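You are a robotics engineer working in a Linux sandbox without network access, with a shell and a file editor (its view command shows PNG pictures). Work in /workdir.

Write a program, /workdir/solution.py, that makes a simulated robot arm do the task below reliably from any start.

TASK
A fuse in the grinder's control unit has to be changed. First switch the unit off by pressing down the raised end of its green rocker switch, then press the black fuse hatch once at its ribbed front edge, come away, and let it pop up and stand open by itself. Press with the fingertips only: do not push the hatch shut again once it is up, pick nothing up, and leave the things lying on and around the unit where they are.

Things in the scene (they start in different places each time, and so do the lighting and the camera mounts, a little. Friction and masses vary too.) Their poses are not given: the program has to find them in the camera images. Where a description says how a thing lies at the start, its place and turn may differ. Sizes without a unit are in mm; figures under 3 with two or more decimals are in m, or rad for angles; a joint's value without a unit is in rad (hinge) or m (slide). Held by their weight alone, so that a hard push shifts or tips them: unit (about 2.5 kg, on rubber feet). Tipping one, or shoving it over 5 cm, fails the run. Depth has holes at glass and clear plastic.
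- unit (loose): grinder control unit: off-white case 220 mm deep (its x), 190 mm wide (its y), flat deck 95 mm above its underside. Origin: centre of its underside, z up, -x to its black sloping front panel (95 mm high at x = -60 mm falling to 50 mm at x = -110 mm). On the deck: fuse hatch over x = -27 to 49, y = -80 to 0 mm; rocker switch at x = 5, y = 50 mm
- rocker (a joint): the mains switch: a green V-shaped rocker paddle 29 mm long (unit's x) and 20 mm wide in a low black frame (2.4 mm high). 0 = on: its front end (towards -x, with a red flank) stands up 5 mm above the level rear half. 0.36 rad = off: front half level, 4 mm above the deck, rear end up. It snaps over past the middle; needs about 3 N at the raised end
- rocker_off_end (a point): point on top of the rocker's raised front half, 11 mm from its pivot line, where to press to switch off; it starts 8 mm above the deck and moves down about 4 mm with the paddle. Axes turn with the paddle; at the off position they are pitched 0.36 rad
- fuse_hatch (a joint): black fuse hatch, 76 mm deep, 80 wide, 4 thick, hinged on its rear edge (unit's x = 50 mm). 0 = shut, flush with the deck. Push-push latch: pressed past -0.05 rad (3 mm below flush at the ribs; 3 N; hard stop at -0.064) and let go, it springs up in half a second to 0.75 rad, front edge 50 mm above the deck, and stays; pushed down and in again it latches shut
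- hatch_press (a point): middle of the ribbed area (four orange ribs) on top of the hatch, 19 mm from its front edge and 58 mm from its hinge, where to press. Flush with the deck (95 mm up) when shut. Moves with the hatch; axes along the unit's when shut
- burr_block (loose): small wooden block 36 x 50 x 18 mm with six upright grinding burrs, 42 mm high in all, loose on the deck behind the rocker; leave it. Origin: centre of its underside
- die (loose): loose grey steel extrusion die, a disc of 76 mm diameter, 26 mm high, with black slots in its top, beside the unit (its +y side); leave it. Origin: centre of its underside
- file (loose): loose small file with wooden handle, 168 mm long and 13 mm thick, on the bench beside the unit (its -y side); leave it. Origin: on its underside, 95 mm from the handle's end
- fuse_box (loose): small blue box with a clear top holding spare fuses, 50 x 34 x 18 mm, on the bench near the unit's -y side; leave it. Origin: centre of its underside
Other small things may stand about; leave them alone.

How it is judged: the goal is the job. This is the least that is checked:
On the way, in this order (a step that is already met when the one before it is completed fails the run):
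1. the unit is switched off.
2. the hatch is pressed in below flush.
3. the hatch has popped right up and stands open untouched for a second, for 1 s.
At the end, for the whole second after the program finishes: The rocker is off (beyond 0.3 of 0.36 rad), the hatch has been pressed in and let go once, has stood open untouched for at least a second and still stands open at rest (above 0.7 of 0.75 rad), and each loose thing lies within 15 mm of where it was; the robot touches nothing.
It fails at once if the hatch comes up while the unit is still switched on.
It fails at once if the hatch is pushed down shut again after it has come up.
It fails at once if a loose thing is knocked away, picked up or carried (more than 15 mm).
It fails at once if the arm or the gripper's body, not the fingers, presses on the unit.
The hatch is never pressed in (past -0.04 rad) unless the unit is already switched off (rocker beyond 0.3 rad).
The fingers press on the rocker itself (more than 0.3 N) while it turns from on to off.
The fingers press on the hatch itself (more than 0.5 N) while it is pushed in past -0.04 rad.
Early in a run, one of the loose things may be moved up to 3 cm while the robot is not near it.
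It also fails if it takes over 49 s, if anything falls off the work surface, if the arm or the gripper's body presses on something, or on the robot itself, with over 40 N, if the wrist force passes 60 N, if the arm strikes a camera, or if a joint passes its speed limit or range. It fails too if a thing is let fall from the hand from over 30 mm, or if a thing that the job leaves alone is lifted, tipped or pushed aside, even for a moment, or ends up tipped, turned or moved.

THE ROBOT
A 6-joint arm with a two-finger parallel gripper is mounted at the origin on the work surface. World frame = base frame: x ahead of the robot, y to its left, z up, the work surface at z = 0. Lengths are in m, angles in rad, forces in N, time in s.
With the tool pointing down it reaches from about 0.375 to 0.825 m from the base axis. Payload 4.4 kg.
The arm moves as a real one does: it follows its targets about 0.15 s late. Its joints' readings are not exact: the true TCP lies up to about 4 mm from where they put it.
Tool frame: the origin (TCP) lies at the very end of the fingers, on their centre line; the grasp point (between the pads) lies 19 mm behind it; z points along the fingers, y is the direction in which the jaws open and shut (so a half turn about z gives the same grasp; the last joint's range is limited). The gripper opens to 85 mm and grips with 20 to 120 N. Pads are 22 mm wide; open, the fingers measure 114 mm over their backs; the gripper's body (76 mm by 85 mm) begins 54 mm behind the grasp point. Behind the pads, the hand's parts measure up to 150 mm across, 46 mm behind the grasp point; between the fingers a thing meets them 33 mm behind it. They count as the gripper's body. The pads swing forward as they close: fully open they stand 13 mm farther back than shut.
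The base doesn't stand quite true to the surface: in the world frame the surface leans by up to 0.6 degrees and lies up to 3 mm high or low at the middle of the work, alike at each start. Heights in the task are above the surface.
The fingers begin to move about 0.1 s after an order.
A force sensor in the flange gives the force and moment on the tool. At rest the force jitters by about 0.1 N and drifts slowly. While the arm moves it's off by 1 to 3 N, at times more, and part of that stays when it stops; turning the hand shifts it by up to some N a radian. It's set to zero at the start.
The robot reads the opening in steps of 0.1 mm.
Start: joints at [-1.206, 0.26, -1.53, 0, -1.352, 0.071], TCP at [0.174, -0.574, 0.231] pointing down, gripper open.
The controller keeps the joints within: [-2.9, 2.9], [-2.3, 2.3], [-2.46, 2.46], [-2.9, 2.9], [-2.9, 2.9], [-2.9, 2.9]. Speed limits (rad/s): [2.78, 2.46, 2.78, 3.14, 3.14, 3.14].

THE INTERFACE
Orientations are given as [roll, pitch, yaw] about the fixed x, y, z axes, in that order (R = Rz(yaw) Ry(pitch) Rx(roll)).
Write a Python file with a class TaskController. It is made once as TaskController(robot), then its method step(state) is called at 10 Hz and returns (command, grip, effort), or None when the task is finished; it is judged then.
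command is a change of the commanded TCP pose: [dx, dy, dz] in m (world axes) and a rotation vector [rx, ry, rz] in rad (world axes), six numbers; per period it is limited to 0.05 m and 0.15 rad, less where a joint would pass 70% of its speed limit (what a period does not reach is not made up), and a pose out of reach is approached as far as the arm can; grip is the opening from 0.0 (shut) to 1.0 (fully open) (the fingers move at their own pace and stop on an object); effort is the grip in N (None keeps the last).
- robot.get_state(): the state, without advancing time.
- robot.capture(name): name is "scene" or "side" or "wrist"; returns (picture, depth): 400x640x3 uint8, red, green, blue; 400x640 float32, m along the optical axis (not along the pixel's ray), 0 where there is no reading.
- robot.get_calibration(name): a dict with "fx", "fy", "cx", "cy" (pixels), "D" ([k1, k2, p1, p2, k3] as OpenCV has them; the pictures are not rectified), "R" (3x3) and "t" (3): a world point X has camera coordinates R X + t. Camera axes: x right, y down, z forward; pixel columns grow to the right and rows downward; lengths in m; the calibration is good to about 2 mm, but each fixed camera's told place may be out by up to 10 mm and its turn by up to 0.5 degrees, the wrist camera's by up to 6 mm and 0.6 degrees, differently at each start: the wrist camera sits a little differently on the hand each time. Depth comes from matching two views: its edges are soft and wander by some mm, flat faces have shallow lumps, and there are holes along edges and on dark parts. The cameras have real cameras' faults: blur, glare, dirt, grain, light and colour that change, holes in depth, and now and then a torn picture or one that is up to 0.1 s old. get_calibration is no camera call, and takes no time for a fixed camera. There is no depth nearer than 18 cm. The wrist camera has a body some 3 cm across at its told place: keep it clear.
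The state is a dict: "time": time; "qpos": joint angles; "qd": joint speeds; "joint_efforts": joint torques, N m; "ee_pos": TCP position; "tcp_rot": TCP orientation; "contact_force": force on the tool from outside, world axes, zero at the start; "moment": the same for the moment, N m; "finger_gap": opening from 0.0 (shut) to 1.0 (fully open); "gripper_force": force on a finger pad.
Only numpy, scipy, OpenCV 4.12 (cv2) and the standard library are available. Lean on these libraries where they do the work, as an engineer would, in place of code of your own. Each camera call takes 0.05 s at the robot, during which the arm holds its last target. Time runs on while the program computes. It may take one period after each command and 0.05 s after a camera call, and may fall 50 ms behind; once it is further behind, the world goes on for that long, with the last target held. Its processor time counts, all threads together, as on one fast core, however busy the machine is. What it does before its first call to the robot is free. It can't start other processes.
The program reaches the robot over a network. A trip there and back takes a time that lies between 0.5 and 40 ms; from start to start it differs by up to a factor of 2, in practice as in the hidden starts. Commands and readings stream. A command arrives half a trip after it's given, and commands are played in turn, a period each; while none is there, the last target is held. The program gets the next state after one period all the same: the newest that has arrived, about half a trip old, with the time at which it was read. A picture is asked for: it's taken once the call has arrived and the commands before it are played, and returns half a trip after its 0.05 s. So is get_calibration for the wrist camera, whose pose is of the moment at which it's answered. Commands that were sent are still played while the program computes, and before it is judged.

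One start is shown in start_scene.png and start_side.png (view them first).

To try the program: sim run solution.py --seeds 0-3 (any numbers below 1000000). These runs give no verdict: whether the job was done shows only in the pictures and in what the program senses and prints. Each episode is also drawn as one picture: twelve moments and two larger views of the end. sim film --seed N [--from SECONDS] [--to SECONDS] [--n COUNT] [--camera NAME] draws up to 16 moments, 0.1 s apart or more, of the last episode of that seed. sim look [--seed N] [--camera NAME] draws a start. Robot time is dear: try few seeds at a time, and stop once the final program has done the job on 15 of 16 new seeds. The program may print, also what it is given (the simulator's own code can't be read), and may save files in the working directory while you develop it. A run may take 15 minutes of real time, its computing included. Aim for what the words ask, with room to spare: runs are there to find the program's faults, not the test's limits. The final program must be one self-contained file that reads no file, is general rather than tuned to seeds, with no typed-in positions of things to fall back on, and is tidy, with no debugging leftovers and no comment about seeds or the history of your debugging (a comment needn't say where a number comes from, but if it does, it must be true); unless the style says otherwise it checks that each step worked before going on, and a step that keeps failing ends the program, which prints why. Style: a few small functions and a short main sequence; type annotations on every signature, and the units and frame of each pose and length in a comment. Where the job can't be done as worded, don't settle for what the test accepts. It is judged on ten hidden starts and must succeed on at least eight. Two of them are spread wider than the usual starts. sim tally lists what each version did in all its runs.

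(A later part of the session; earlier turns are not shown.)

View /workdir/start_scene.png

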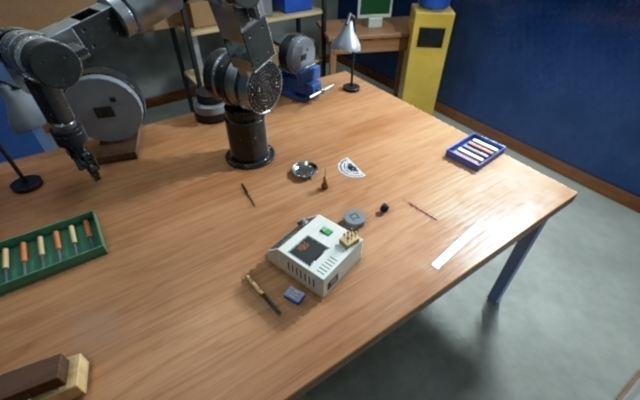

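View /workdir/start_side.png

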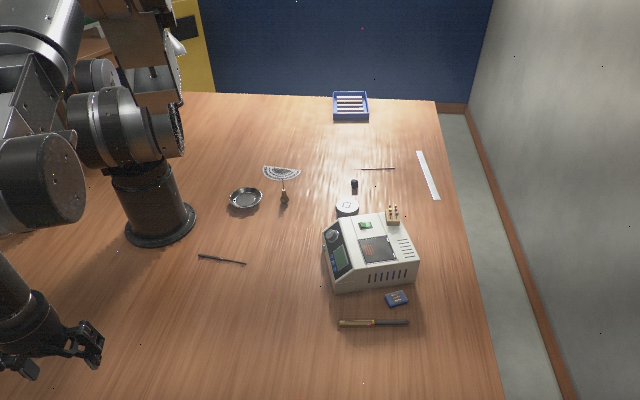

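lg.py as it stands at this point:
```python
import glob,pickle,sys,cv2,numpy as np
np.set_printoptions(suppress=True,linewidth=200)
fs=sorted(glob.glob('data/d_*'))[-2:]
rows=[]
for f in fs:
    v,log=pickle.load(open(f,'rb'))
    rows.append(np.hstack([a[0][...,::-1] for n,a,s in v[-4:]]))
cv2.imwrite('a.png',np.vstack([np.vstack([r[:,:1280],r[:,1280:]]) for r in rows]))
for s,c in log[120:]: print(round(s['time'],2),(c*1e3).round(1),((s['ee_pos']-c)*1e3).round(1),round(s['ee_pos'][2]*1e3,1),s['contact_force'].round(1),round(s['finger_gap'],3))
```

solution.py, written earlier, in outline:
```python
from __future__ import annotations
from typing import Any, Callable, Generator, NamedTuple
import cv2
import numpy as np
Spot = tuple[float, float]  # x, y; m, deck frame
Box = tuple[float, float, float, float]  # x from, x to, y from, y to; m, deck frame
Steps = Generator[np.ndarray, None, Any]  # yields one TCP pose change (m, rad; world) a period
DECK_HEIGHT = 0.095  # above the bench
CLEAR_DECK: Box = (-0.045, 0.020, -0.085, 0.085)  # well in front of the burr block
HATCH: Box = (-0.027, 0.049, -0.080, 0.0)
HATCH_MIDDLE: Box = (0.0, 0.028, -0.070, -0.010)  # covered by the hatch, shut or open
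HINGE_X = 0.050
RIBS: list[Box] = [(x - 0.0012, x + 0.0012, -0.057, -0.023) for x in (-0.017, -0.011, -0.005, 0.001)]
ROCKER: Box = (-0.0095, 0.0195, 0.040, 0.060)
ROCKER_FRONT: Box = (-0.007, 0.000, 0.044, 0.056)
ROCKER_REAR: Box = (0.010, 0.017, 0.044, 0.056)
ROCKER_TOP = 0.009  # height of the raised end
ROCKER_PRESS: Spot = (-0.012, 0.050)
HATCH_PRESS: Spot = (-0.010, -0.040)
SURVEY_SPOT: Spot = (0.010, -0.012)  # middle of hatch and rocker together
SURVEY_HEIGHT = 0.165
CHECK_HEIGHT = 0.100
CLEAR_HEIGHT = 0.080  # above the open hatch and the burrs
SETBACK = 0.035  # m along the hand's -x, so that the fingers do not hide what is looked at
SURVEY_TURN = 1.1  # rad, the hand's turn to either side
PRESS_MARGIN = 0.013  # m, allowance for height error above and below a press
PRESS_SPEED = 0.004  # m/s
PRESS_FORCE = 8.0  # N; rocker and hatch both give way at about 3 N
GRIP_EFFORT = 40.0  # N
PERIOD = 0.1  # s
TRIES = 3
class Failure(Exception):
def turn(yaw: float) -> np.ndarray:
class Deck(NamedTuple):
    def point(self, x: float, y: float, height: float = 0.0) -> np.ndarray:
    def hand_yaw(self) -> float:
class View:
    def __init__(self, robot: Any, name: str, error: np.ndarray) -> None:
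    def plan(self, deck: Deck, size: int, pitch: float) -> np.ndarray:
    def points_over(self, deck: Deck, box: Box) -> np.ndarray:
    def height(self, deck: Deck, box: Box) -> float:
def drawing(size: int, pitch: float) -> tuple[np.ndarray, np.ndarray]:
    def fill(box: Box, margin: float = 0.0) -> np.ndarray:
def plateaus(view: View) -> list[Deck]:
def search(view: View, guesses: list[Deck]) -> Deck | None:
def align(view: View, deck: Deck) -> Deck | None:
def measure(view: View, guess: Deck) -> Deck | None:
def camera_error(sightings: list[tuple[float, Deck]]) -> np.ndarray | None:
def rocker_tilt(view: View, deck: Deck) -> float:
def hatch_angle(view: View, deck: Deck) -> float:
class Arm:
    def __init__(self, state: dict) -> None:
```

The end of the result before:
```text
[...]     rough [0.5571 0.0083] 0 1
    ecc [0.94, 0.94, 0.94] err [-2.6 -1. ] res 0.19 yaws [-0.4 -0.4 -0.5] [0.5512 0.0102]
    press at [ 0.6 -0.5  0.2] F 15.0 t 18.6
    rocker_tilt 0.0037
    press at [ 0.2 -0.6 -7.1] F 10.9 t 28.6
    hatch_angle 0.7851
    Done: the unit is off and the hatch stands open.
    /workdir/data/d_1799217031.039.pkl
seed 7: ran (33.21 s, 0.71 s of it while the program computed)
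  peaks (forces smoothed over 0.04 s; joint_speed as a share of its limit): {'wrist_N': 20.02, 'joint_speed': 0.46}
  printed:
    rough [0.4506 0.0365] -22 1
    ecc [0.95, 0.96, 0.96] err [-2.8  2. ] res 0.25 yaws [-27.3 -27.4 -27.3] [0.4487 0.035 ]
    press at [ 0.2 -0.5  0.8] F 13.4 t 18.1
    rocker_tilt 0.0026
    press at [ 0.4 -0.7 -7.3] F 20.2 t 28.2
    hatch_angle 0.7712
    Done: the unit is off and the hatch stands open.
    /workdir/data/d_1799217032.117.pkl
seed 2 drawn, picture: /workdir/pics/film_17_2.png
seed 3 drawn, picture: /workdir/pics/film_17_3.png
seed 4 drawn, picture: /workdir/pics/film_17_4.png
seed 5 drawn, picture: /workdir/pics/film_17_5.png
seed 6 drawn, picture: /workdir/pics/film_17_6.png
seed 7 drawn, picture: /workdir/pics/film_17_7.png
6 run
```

```bash
cd /workdir; cat > lg.py <<'E'
import glob,pickle,sys,cv2,numpy as np
import solution as S
np.set_printoptions(suppress=True,linewidth=250,precision=1)
class R:
    def __init__(s,a): s.a=a
    def capture(s,n): return s.a[:2]
    def get_calibration(s,n): return s.a[2]
fs=sorted(glob.glob('data/d_*'))[2:]
rows=[]
for f in fs:
    v,log=pickle.load(open(f,'rb'))
    F=np.array([s['contact_force'][2] for s,c in log]); z=np.array([s['ee_pos'][2] for s,c in log])*1e3
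    print(f)
    i=0
    while i<len(F):
        if F[i]>8: print(' z',z[i-20:i+7]); print(' F',F[i-20:i+7]); i+=20
        i+=1
    V=[S.View(R(a),n,np.zeros(2)) for n,a,t in v]
    d=S.search(V[0],[t._replace(yaw=y) for t in S.plateaus(V[0]) for y in np.linspace(-3.14,3.14,48)])
    d=S.measure(V[3],d)
    print([round(S.rocker_tilt(x,d)*1e3,1) for x in V[1:]],[round(S.hatch_angle(x,d),2) for x in V[1:]],[len(x.points_over(d,S.HATCH_MIDDLE)) for x in V[-3:]])
    rows.append(np.hstack([cv2.resize(v[k][1][0][...,::-1],(400,250),interpolation=cv2.INTER_AREA) for k in (1,2,3,4,-1)]))
cv2.imwrite('a.png',np.vstack(rows))
E
python3 lg.py
```

View /workdir/a.png

```text
data/d_1799216978.981.pkl
 z [106.4 106.  105.5 105.1 104.7 104.3 103.9 103.5 103.2 102.9 102.3 101.8 101.3 101.  100.6 100.3  99.9  99.5  99.   98.7  98.5  98.4  98.4  98.4  98.6 101.5 111.7]
 F [ 0.2  0.1  0.4  0.1  0.1  0.3  0.3  2.4  5.   2.6  1.8  1.2  0.4  1.5  0.5  0.3 -0.   0.   0.6  2.7 10.1 13.6 13.6 13.7  4.1 -1.3  0.3]
 z [101.2 101.1 100.9 100.2  99.4  99.   98.7  98.4  98.2  97.9  97.6  97.   96.2  95.8  95.5  95.2  94.9  94.7  94.4  93.9  93.3  93.2  93.1  93.1  93.6  97.4 109.3]
 F [ 0.3  0.1  0.2  0.2 -0.2  0.   0.4  0.4  0.2 -0.1  0.2  0.8 -0.   0.3  0.3 -0.1  2.3  2.4  2.4  3.1  9.4 12.2 13.  13.   1.8 -1.  -0.2]
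[-4.1, -3.2, -3.1, 3.2, 3.1, 3.5, 2.6, 3.0, 2.5] [0.01, 0.0, 0.0, 0.0, 0.0, 0.01, 0.78, 0.78, 0.78] [1498, 1677, 1535]
data/d_1799216980.525.pkl
 z [105.7 105.4 105.  104.2 103.6 103.3 103.1 102.8 102.5 102.3 102.  101.2 100.5 100.1  99.9  99.6  99.3  99.1  98.4  97.6  97.4  97.3  97.3  97.3  97.6 100.8 111.9]
 F [ 0.2  0.1  0.2 -0.4  0.1 -0.2  0.4  0.1  1.8  4.4  7.1  2.4  1.9  0.9  0.2  0.5  1.6  0.3  1.3  1.8  9.9 13.4 13.7 13.5  2.6 -2.2 -2. ]
 z [ 97.8  97.6  97.3  96.8  95.9  95.4  95.2  94.9  94.6  94.3  94.   93.7  93.   92.6  92.3  91.8  91.4  91.   90.6  90.3  90.1  89.9  89.9  89.9  90.1  92.7 101.3]
 F [-0.   0.2  0.2 -0.1 -0.1 -0.1 -0.2 -0.1  0.1  1.   1.7  2.1  3.4  2.5  2.5  2.4  2.8  2.8  2.7  7.  10.7 14.4 14.  14.   9.8  0.7 -0.8]
[-3.2, -3.7, -3.6, 3.4, 3.5, 3.5, 2.9, 2.6, 2.8] [0.01, 0.01, 0.01, -0.01, -0.0, 0.0, 0.77, 0.77, 0.77] [1691, 1633, 1686]
data/d_1799216980.774.pkl
 z [108.  107.3 106.5 106.1 105.9 105.6 105.3 105.  104.8 104.4 103.7 103.1 102.6 102.2 102.  101.7 101.5 101.  100.2  99.7  99.5  99.5  99.4  99.4  99.6 102.4 113.3]
 F [ 0.1 -0.2  0.2  0.3  0.1  0.1  0.3  0.5  0.9  4.5  4.2  0.6  1.6  0.6  0.7  0.3  1.2  0.3  0.4  1.   9.  11.5 11.8 11.6  4.2 -1.6 -0.4]
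 z [ 99.8  99.4  99.   98.6  98.2  97.8  97.4  97.   96.6  96.2  96.   95.6  95.2  94.8  94.3  93.9  93.5  93.1  92.7  92.3  92.2  92.   91.9  91.9  92.1  94.2 102.4]
 F [ 0.5  0.6  0.5  0.6  0.6  0.2  0.5  0.6  0.6  1.9  2.4  2.8  2.5  4.2  2.6  2.5  2.2  2.6  3.   6.8  9.5 11.9 12.7 12.5  9.9  0.4 -1.5]
[-2.4, -2.7, -2.9, 3.8, 3.3, 3.4, 3.3, 2.9, 3.0] [0.02, 0.02, 0.01, 0.02, 0.02, 0.03, 0.78, 0.78, 0.78] [1728, 1730, 1733]
data/d_1799216983.362.pkl
 z [105.9 105.6 105.1 104.3 103.8 103.6 103.3 103.  102.8 102.6 101.8 101.1 100.8 100.5 100.2 100.   99.6  98.7  98.2  98.   97.8  97.7  97.7  97.7  98.2 102.4 114.8]
 F [ 0.3 -0.2 -0.1  0.4  0.1  0.3 -0.1  1.9  3.9  6.2  1.3  1.2 -0.1  0.6 -0.3  0.6 -0.2 -0.1 -0.3  7.5 13.5 18.6 19.  19.2 -0.1 -0.7 -1. ]
 z [ 98.3  97.9  97.6  97.2  96.8  96.4  96.   95.6  95.2  94.8  94.5  94.1  93.6  93.3  93.   92.4  91.9  91.6  91.2  90.9  90.7  90.7  90.7  91.1  94.2 104.5 121.7]
 F [ 0.4 -0.1 -0.6 -0.9 -0.3  0.1 -0.6 -0.2 -0.3  1.9  1.6  1.9  3.3  7.1  1.9  1.8  2.   1.7  2.8  7.7 10.6 11.6 11.8  4.7 -1.2 -2.5  0.5]
[-3.8, -3.6, -3.4, 3.0, 2.9, 3.1, 2.6, 2.4, 2.5] [-0.0, 0.0, -0.0, -0.02, -0.03, -0.03, 0.77, 0.77, 0.77] [1673, 1675, 1672]
data/d_1799217031.039.pkl
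 z [105.8 105.6 105.3 105.  104.5 103.6 103.3 103.1 102.8 102.4 102.  101.6 100.8 100.3 100.   99.8  99.5  99.2  98.9  98.7  98.5  98.4  98.4  98.4  98.8 102.1 113.4]
 F [ 0.1  0.2  0.3  0.5  0.1  2.2  4.7  2.9  3.6  0.8  1.   1.4  0.2 -0.2 -0.1  0.2  0.   0.1  0.4  5.1 11.5 14.9 14.9 15.   1.5 -1.  -0.9]
 z [ 98.9  98.5  98.1  97.7  97.3  96.9  96.5  96.1  95.7  95.3  95.   94.6  94.2  93.8  93.4  92.9  92.5  92.1  91.7  91.4  91.2  91.2  91.2  91.4  94.2 104.1 121.7]
 F [ 0.   0.3  0.2  0.4  1.   0.2  0.   0.3  0.5  2.1  2.1  2.3  3.1  6.3  2.7  3.   2.8  3.2  3.4  7.7 10.4 10.7 10.9  6.3 -0.2 -1.2 -0.6]
[-3.2, -4.0, -2.8, 3.7, 3.7, 3.4, 2.7, 2.9, 2.8] [0.0, 0.01, 0.01, -0.01, -0.01, -0.0, 0.78, 0.78, 0.78] [1623, 1528, 1606]
data/d_1799217032.117.pkl
 z [105.9 105.5 105.1 104.7 104.3 103.9 103.5 103.2 102.8 102.5 102.1 101.6 101.  100.6 100.3  99.9  99.6  99.2  98.7  98.3  98.   97.9  97.9  97.9  98.4 102.4 114.8]
 F [ 0.4  0.3  0.6  0.1  0.   0.2  0.3  1.1  3.9  5.5  5.3  1.3  0.2  0.3  0.4  0.9  0.   0.3  0.  -0.2  8.1 13.  13.4 13.2 -0.9 -0.6  0.4]
 z [ 97.5  97.2  96.9  96.7  96.4  96.1  95.3  94.6  94.3  94.   93.8  93.5  93.3  92.9  92.2  91.7  91.4  91.1  90.8  90.5  90.3  89.8  89.8  89.8  90.3  93.5 103.4]
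 F [ 0.4  0.3  0.   0.1  0.1  0.4  0.6  0.2  2.3  2.   2.2  2.5  3.4  7.2  2.4  2.5  2.6  2.4  4.4  7.9 12.3 19.8 20.2 20.1 10.8  0.1 -2.1]
[-3.7, -3.0, -3.2, 2.7, 2.6, 2.6, 3.0, 2.8, 2.9] [0.01, 0.01, 0.01, 0.01, 0.01, 0.01, 0.77, 0.77, 0.78] [1477, 1529, 1447]
```

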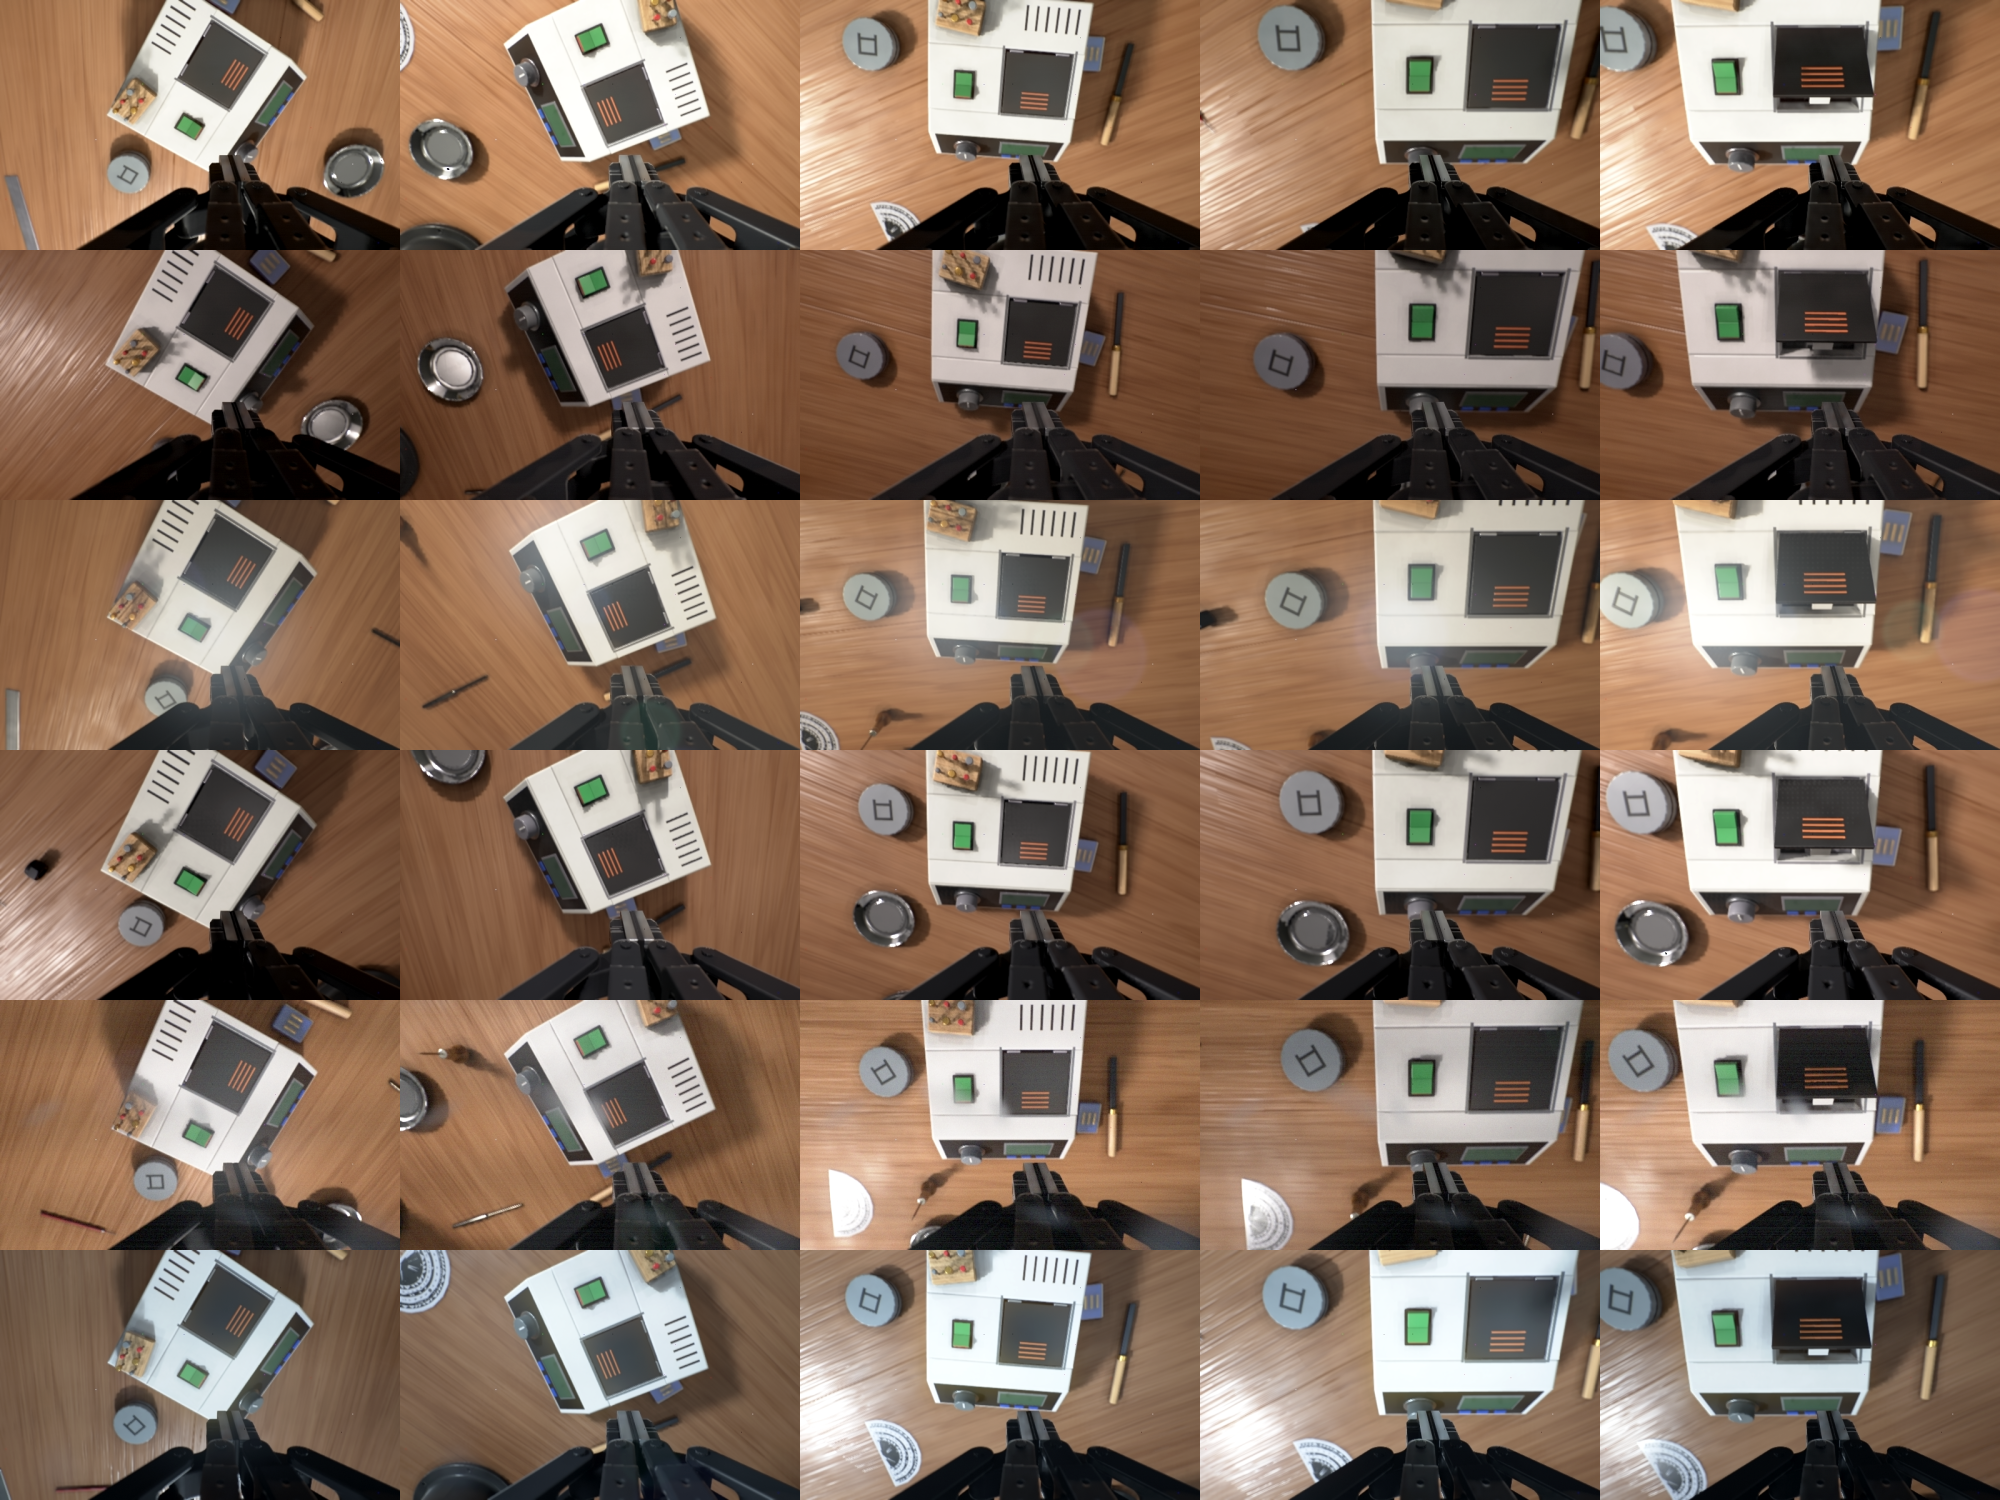

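```bash
cd /workdir; cat > lg2.py <<'E'
import glob,pickle,sys,cv2,numpy as np
import solution as S
np.set_printoptions(suppress=True,linewidth=250,precision=2)
fs=sorted(glob.glob('data/d_*'))[2:]
for f in [fs[0],fs[3],fs[4],fs[5]]:
    v,log=pickle.load(open(f,'rb'))
    F=np.array([s['contact_force'] for s,c in log]);M=np.array([s['moment'] for s,c in log]); P=np.array([s['ee_pos'] for s,c in log])*1e3
    idx=np.flatnonzero(F[:,2]>8); 
    print(f)
    for i,a in ((idx[0],3),(idx[idx>idx[0]+30][0],13)):
      T=S.turn(log[i][0]['tcp_rot'][2]); F0=F[i-32:i-18].mean(0); M0=M[i-32:i-18].mean(0)
      for k in range(i-a,i+6):
        f_=F[k]-F0; m=M[k]-M0
        print(round(log[k][0]['time'],1),(P[k,:2]-log[i][1][:2]*1e3)@T,P[k,2].round(2),'F',f_[:2]@T,f_[2].round(1),'M',m[:2]@T*1e3,(m[2]*1e3).round(1),'gap',round(log[k][0]['finger_gap'],4),round(log[k][0]['gripper_force'],1))
      print()
E
python3 lg2.py; sim film --seed 4 --from 23.6 --to 25.4 --n 16 --camera wrist
```

```text
data/d_1799216978.981.pkl
16.3 [ 0.24 -0.26] 99.47 F [-0.02 -0.63] -0.1 M [-18.12   2.41] 0.8 gap 0.0 0.0
16.4 [ 0.33 -0.42] 99.05 F [ 0.04 -0.34] 0.4 M [-16.74   5.84] 7.2 gap 0.0 0.0
16.5 [ 0.34 -0.42] 98.66 F [-0.25  0.09] 2.5 M [-27.41  43.37] 5.0 gap 0.0 1.1
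16.6 [ 0.38 -0.39] 98.47 F [-1.91 -0.69] 10.0 M [-108.17  338.32] 1.3 gap 0.0 4.9
16.7 [ 0.43 -0.35] 98.39 F [-3.28 -1.2 ] 13.4 M [-217.69  593.39] -3.7 gap 0.0 6.6
16.8 [ 0.42 -0.35] 98.39 F [-3.4  -1.27] 13.5 M [-212.36  591.88] -1.1 gap 0.0 6.7
16.9 [ 0.42 -0.35] 98.39 F [-3.27 -1.45] 13.5 M [-221.69  602.32] -3.0 gap 0.0 6.7
17.0 [ 0.01 -0.68] 98.64 F [3.52 2.5 ] 4.0 M [ 410.9 -657.6] 14.0 gap -0.0 1.7
17.1 [-4.09 -3.86] 101.48 F [-0.02 -0.55] -1.5 M [-19.21   7.3 ] 3.3 gap 0.0 0.0

22.9 [ 0.24 -0.38] 98.42 F [ 0.08 -0.05] -0.1 M [ -2.62 -23.63] 5.1 gap 0.0 0.0
23.0 [ 0.39 -0.29] 98.17 F [ 0.51 -0.12] -0.3 M [ -6.47 -13.5 ] 6.8 gap 0.0 0.0
23.1 [ 0.54 -0.21] 97.9 F [ 0.41 -0.16] -0.5 M [ -2.01 -18.61] 2.2 gap 0.0 0.0
23.2 [ 0.68 -0.13] 97.61 F [ 0.06 -0.15] -0.3 M [-11.34  -6.07] 2.3 gap 0.0 0.0
23.3 [ 0.44 -0.27] 97.0 F [ 0.38 -0.28] 0.3 M [-15.74  -8.07] 9.8 gap 0.0 0.0
23.4 [-0.09 -0.57] 96.17 F [ 0.06 -0.87] -0.5 M [-13.66   0.01] 7.6 gap 0.0 0.0
23.5 [-0.09 -0.56] 95.77 F [ 0.17 -0.51] -0.2 M [ -7.77 -10.3 ] 4.4 gap 0.0 0.0
23.6 [ 0.05 -0.48] 95.48 F [ 0.43 -0.36] -0.2 M [-11.87 -13.9 ] 10.0 gap 0.0 0.0
23.7 [ 0.2 -0.4] 95.21 F [ 0.08 -0.6 ] -0.6 M [-12.06 -11.37] 8.5 gap 0.0 0.0
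23.8 [ 0.27 -0.36] 94.94 F [-0.72 -0.69] 1.8 M [-87.87 190.06] 0.5 gap 0.0 1.0
23.9 [ 0.33 -0.33] 94.67 F [-1.94 -1.16] 1.9 M [-158.98  416.46] -4.1 gap 0.0 1.1
24.0 [ 0.53 -0.22] 94.38 F [-2.   -1.08] 2.0 M [-202.15  388.92] -1.6 gap 0.0 1.1
24.1 [ 0.57 -0.2 ] 93.94 F [-0.11 -0.64] 2.7 M [-129.63   99.76] -2.5 gap 0.0 1.2
24.2 [ 0.5  -0.25] 93.31 F [ 1.19 -0.55] 9.0 M [ -62.16 -290.46] 1.8 gap 0.0 4.6
24.3 [ 0.53 -0.23] 93.15 F [-0.05 -1.17] 11.8 M [-126.21  -32.74] -1.0 gap 0.0 6.1
24.4 [ 0.53 -0.23] 93.14 F [-0.17 -0.72] 12.6 M [-116.33  -40.28] -4.0 gap 0.0 6.2
24.5 [ 0.53 -0.23] 93.14 F [ 0.23 -0.87] 12.5 M [-120.67  -47.08] -5.6 gap 0.0 6.2
24.6 [-0.56 -1.  ] 93.57 F [1.84 1.83] 1.4 M [ 195.23 -351.12] 19.5 gap -0.0 0.9
24.7 [-5.35 -3.71] 97.41 F [0.17 0.69] -1.4 M [  67.72 -133.21] -4.6 gap 0.0 0.4

data/d_1799216983.362.pkl
17.6 [-0.36 -0.47] 98.71 F [ 0.37 -0.27] 0.2 M [ 2.66 -5.73] 1.3 gap 0.0 0.0
17.7 [-0.49 -0.45] 98.21 F [0.34 0.31] -0.0 M [ 2.72 -1.11] 4.9 gap 0.0 0.0
17.8 [-0.42 -0.46] 97.98 F [-1.74  0.96] 7.8 M [110.92 324.46] 1.4 gap -0.0 3.8
17.9 [-0.36 -0.47] 97.83 F [-3.43  1.14] 13.7 M [218.31 682.14] 10.1 gap -0.0 6.9
18.0 [-0.32 -0.48] 97.71 F [-5.19  1.62] 18.8 M [295.66 945.33] 10.0 gap -0.0 9.2
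18.1 [-0.32 -0.48] 97.7 F [-5.02  1.72] 19.2 M [339.07 919.23] 5.3 gap -0.0 9.6
18.2 [-0.32 -0.48] 97.7 F [-5.05  1.74] 19.4 M [337.89 921.14] 6.8 gap -0.0 9.6
18.3 [-1.56 -0.3 ] 98.25 F [1.21 1.06] 0.2 M [ -0.77 -52.73] -3.5 gap -0.0 0.0
18.4 [-7.09  0.44] 102.36 F [-0.44  0.65] -0.4 M [ 4.95 32.73] -2.3 gap 0.0 0.0

26.5 [-0.16 -0.8 ] 95.59 F [ 0.17 -0.05] -0.1 M [-2.22 -1.78] -0.9 gap 0.0 0.0
26.6 [-0.17 -0.8 ] 95.19 F [-0.23  0.15] -0.2 M [ 0.71 -4.26] -1.3 gap 0.0 0.0
26.7 [-0.17 -0.81] 94.81 F [-0.22  0.07] 2.0 M [-25.42  74.07] -4.3 gap 0.0 0.9
26.8 [-0.16 -0.81] 94.47 F [-0.83 -0.19] 1.7 M [-32.39 170.8 ] -13.2 gap 0.0 1.1
26.9 [-0.16 -0.81] 94.07 F [-1.32 -0.29] 2.0 M [-29.95 184.37] -4.0 gap 0.0 1.1
27.0 [-0.16 -0.81] 93.64 F [-1.14 -0.57] 3.4 M [-54.36 194.97] -6.0 gap 0.0 1.7
27.1 [-0.14 -0.83] 93.32 F [-2.11 -0.56] 7.2 M [-47.88 392.69] -5.9 gap 0.0 3.8
27.2 [-0.12 -0.82] 92.96 F [-2.4  -0.53] 2.0 M [-11.28 364.03] -1.7 gap 0.0 1.2
27.3 [-0.16 -0.81] 92.4 F [-1.19 -0.59] 1.9 M [-65.86 143.66] -6.3 gap 0.0 1.3
27.4 [-0.16 -0.81] 91.95 F [-0.87 -0.72] 2.1 M [-71.91 112.81] -9.1 gap 0.0 1.3
27.5 [-0.15 -0.81] 91.58 F [-1.17 -0.56] 1.8 M [-64.42 147.  ] -6.3 gap 0.0 1.3
27.6 [-0.14 -0.82] 91.2 F [-1.05 -0.24] 2.9 M [-64.09 161.33] -5.1 gap 0.0 1.9
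27.7 [-0.11 -0.84] 90.92 F [-2.53 -0.64] 7.8 M [-47.87 329.94] -4.5 gap -0.0 4.0
27.8 [-0.07 -0.85] 90.72 F [-3.3  -0.74] 10.7 M [-28.52 532.37] -8.6 gap -0.0 5.7
27.9 [-0.08 -0.85] 90.68 F [-3.31 -0.78] 11.7 M [-31.69 499.32] -9.6 gap -0.0 6.1
28.0 [-0.08 -0.85] 90.68 F [-3.27 -0.59] 11.9 M [-35.49 499.77] -5.0 gap -0.0 6.1
28.1 [-0.67 -0.64] 91.07 F [ 5.02 -1.74] 4.8 M [-302.11 -946.58] -6.9 gap 0.0 2.5
28.2 [-5.55  1.05] 94.22 F [ 1.59 -1.11] -1.1 M [ -58.61 -160.41] 1.8 gap 0.0 0.5
28.3 [-7.06  1.58] 104.47 F [-0.86 -0.35] -2.4 M [ 3.67 21.02] -8.1 gap 0.0 0.0

data/d_1799217031.039.pkl
18.0 [ 0.28 -0.52] 99.18 F [-0.34  0.06] -0.1 M [ 9.16 -3.73] -7.2 gap 0.0 0.0
18.1 [ 0.43 -0.49] 98.9 F [-0.18  0.17] 0.2 M [7.73 2.27] -3.0 gap 0.0 0.0
18.2 [ 0.53 -0.47] 98.66 F [-1.29 -0.35] 4.8 M [ 18.53 216.1 ] -10.0 gap 0.0 2.6
18.3 [ 0.58 -0.46] 98.52 F [-3.67  0.44] 11.2 M [ 78.21 591.47] -7.9 gap -0.0 5.6
18.4 [ 0.62 -0.45] 98.44 F [-5.38  0.44] 14.7 M [ 77.82 861.89] -3.0 gap -0.0 7.3
18.5 [ 0.62 -0.46] 98.44 F [-5.36  0.35] 14.6 M [ 50.49 860.33] -8.8 gap -0.0 7.4
18.6 [ 0.62 -0.46] 98.44 F [-4.61  0.65] 14.7 M [ 46.68 862.89] -6.8 gap -0.0 7.4
18.7 [-0.13 -0.61] 98.76 F [2.18 0.3 ] 1.2 M [  63.19 -322.6 ] -2.9 gap -0.0 0.8
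18.8 [-5.51 -1.69] 102.13 F [-0.02  0.3 ] -1.3 M [8.71 9.31] 4.0 gap 0.0 0.0

27.1 [ 0.13 -0.84] 96.14 F [-0.05 -0.23] -0.2 M [-9.2   5.52] 1.4 gap 0.0 0.0
27.2 [ 0.13 -0.84] 95.74 F [-0.16  0.12] 0.1 M [-6.66 -4.58] 9.9 gap 0.0 0.0
27.3 [ 0.13 -0.85] 95.35 F [-0.34 -0.27] 1.7 M [-27.23  50.27] 1.6 gap 0.0 0.8
27.4 [ 0.14 -0.85] 95.01 F [-1.07 -0.16] 1.7 M [-40.99 151.8 ] 1.1 gap 0.0 1.0
27.5 [ 0.14 -0.85] 94.63 F [-1.01 -0.45] 1.9 M [-35.32 174.47] 6.1 gap 0.0 1.1
27.6 [ 0.13 -0.84] 94.2 F [-1.06 -0.2 ] 2.6 M [-40.73 173.83] -3.1 gap 0.0 1.3
27.7 [ 0.14 -0.85] 93.84 F [-2.04 -0.5 ] 5.9 M [-66.3  317.29] -0.7 gap 0.0 3.1
27.8 [ 0.15 -0.85] 93.44 F [-1.8  -0.48] 2.2 M [-59.97 257.8 ] -5.8 gap 0.0 1.3
27.9 [ 0.12 -0.59] 92.89 F [-0.74 -2.72] 2.5 M [-471.99   68.27] -25.5 gap 0.0 1.3
28.0 [ 0.13 -0.55] 92.46 F [-0.7  -2.55] 2.4 M [-461.06   51.98] -13.3 gap 0.0 1.3
28.1 [ 0.14 -0.55] 92.08 F [-0.72 -2.04] 2.8 M [-463.81   68.78] -18.4 gap 0.0 1.3
28.2 [ 0.15 -0.55] 91.7 F [-0.57 -2.7 ] 3.0 M [-469.28   44.32] -14.7 gap 0.0 1.4
28.3 [ 0.18 -0.55] 91.4 F [-1.31 -2.69] 7.3 M [-532.96  177.46] -17.0 gap 0.0 3.6
28.4 [ 0.21 -0.55] 91.22 F [-2.27 -2.89] 9.9 M [-544.69  360.71] -14.0 gap 0.0 5.1
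28.5 [ 0.21 -0.56] 91.19 F [-2.05 -2.89] 10.3 M [-547.37  351.39] -21.2 gap 0.0 5.4
28.6 [ 0.21 -0.56] 91.19 F [-2.25 -2.71] 10.4 M [-557.27  348.8 ] -15.6 gap 0.0 5.4
28.7 [-0.18 -0.56] 91.42 F [ 5.46 -1.66] 5.8 M [ -354.03 -1090.87] -6.5 gap 0.0 3.1
28.8 [-5.02 -0.7 ] 94.22 F [0.67 0.49] -0.6 M [   2.17 -200.85] 16.1 gap 0.0 0.6
28.9 [-7.14 -0.77] 104.13 F [-0.62  0.34] -1.6 M [ 4.53 18.38] 3.5 gap 0.0 0.0

data/d_1799217032.117.pkl
17.6 [ 0.35 -0.37] 99.15 F [-0.1   0.33] 0.1 M [ 8.64 -0.39] 1.8 gap 0.0 0.0
17.7 [ 0.34 -0.38] 98.74 F [0.25 0.19] -0.1 M [ 6.2  -1.41] 1.7 gap 0.0 0.0
17.8 [ 0.33 -0.39] 98.33 F [-0.04 -0.01] -0.3 M [-0.5   6.16] 7.1 gap 0.0 0.0
17.9 [ 0.37 -0.36] 98.03 F [-1.68  0.45] 7.9 M [-74.35 198.24] 4.1 gap 0.0 3.9
18.0 [ 0.4  -0.33] 97.91 F [-2.93 -0.8 ] 12.9 M [-181.58  449.39] 4.0 gap 0.0 6.4
18.1 [ 0.4  -0.33] 97.91 F [-2.85 -0.99] 13.2 M [-168.32  449.4 ] -8.7 gap 0.0 6.6
18.2 [ 0.4  -0.32] 97.91 F [-3.08 -0.72] 13.1 M [-164.54  443.68] -1.6 gap 0.0 6.6
18.3 [-0.59 -1.23] 98.36 F [ 0.46 -0.25] -1.0 M [24.26 -8.51] 8.6 gap -0.0 0.0
18.4 [-4.66 -4.96] 102.4 F [-0.08  0.8 ] -0.8 M [-13.13  18.67] 1.5 gap 0.0 0.0

26.8 [-0.13 -0.59] 94.61 F [0.03 0.29] -0.2 M [1.12 2.74] -5.2 gap 0.0 0.0
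26.9 [-0.1  -0.57] 94.31 F [-1.29  0.22] 1.9 M [-90.66 227.02] -5.9 gap 0.0 1.0
26.9 [-0.02 -0.51] 94.04 F [-1.71 -0.86] 1.6 M [-177.9   396.36] -10.7 gap 0.0 1.1
27.1 [ 0.19 -0.38] 93.77 F [-1.43 -1.07] 1.8 M [-220.92  365.37] -7.3 gap 0.0 1.1
27.1 [ 0.51 -0.42] 93.52 F [-1.72  0.03] 2.1 M [ 55.85 438.65] -1.6 gap -0.0 1.1
27.2 [ 0.66 -0.38] 93.25 F [-3.04  0.05] 3.0 M [-73.13 624.38] -2.2 gap -0.0 1.7
27.4 [ 0.66 -0.38] 92.94 F [-4.01 -0.23] 6.8 M [-109.11  774.74] -7.9 gap -0.0 3.6
27.4 [ 0.55 -0.46] 92.17 F [-0.07  0.63] 2.0 M [113.12   4.29] 1.7 gap -0.0 1.3
27.6 [ 0.52 -0.49] 91.68 F [0.95 0.92] 2.1 M [ 162.1  -170.23] 5.3 gap -0.0 1.2
27.6 [ 0.54 -0.47] 91.4 F [0.26 0.39] 2.2 M [123.62 -87.11] 4.4 gap -0.0 1.3
27.8 [ 0.58 -0.45] 91.1 F [-0.52 -0.05] 2.0 M [59.4  50.26] -3.3 gap -0.0 1.3
27.9 [ 0.63 -0.41] 90.81 F [-1.12 -0.11] 4.0 M [-28.74 244.87] 0.3 gap -0.0 2.0
27.9 [ 0.68 -0.38] 90.55 F [-2.48 -1.07] 7.5 M [-129.29  534.1 ] -12.0 gap -0.0 4.0
28.1 [ 0.72 -0.36] 90.32 F [-4.36 -0.95] 11.9 M [-197.88  723.8 ] -13.8 gap -0.0 6.0
28.1 [ 0.66 -0.41] 89.85 F [-2.59 -0.8 ] 19.4 M [-102.95  365.75] -9.5 gap -0.0 9.9
28.2 [ 0.66 -0.41] 89.8 F [-2.45 -0.55] 19.8 M [-114.04  371.12] -11.2 gap -0.0 10.0
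28.4 [ 0.66 -0.41] 89.8 F [-2.34 -0.56] 19.7 M [-116.57  360.01] -7.2 gap -0.0 10.0
28.4 [ 0.13 -0.78] 90.34 F [8.14 3.59] 10.4 M [  762.23 -1708.64] 24.4 gap -0.0 4.9
28.6 [-4.38 -3.7 ] 93.5 F [-0.22  0.27] -0.3 M [ 118.14 -167.24] 0.4 gap -0.0 0.6

picture: /workdir/pics/part_0_4.png
```

View /workdir/pics/part_0_4.png

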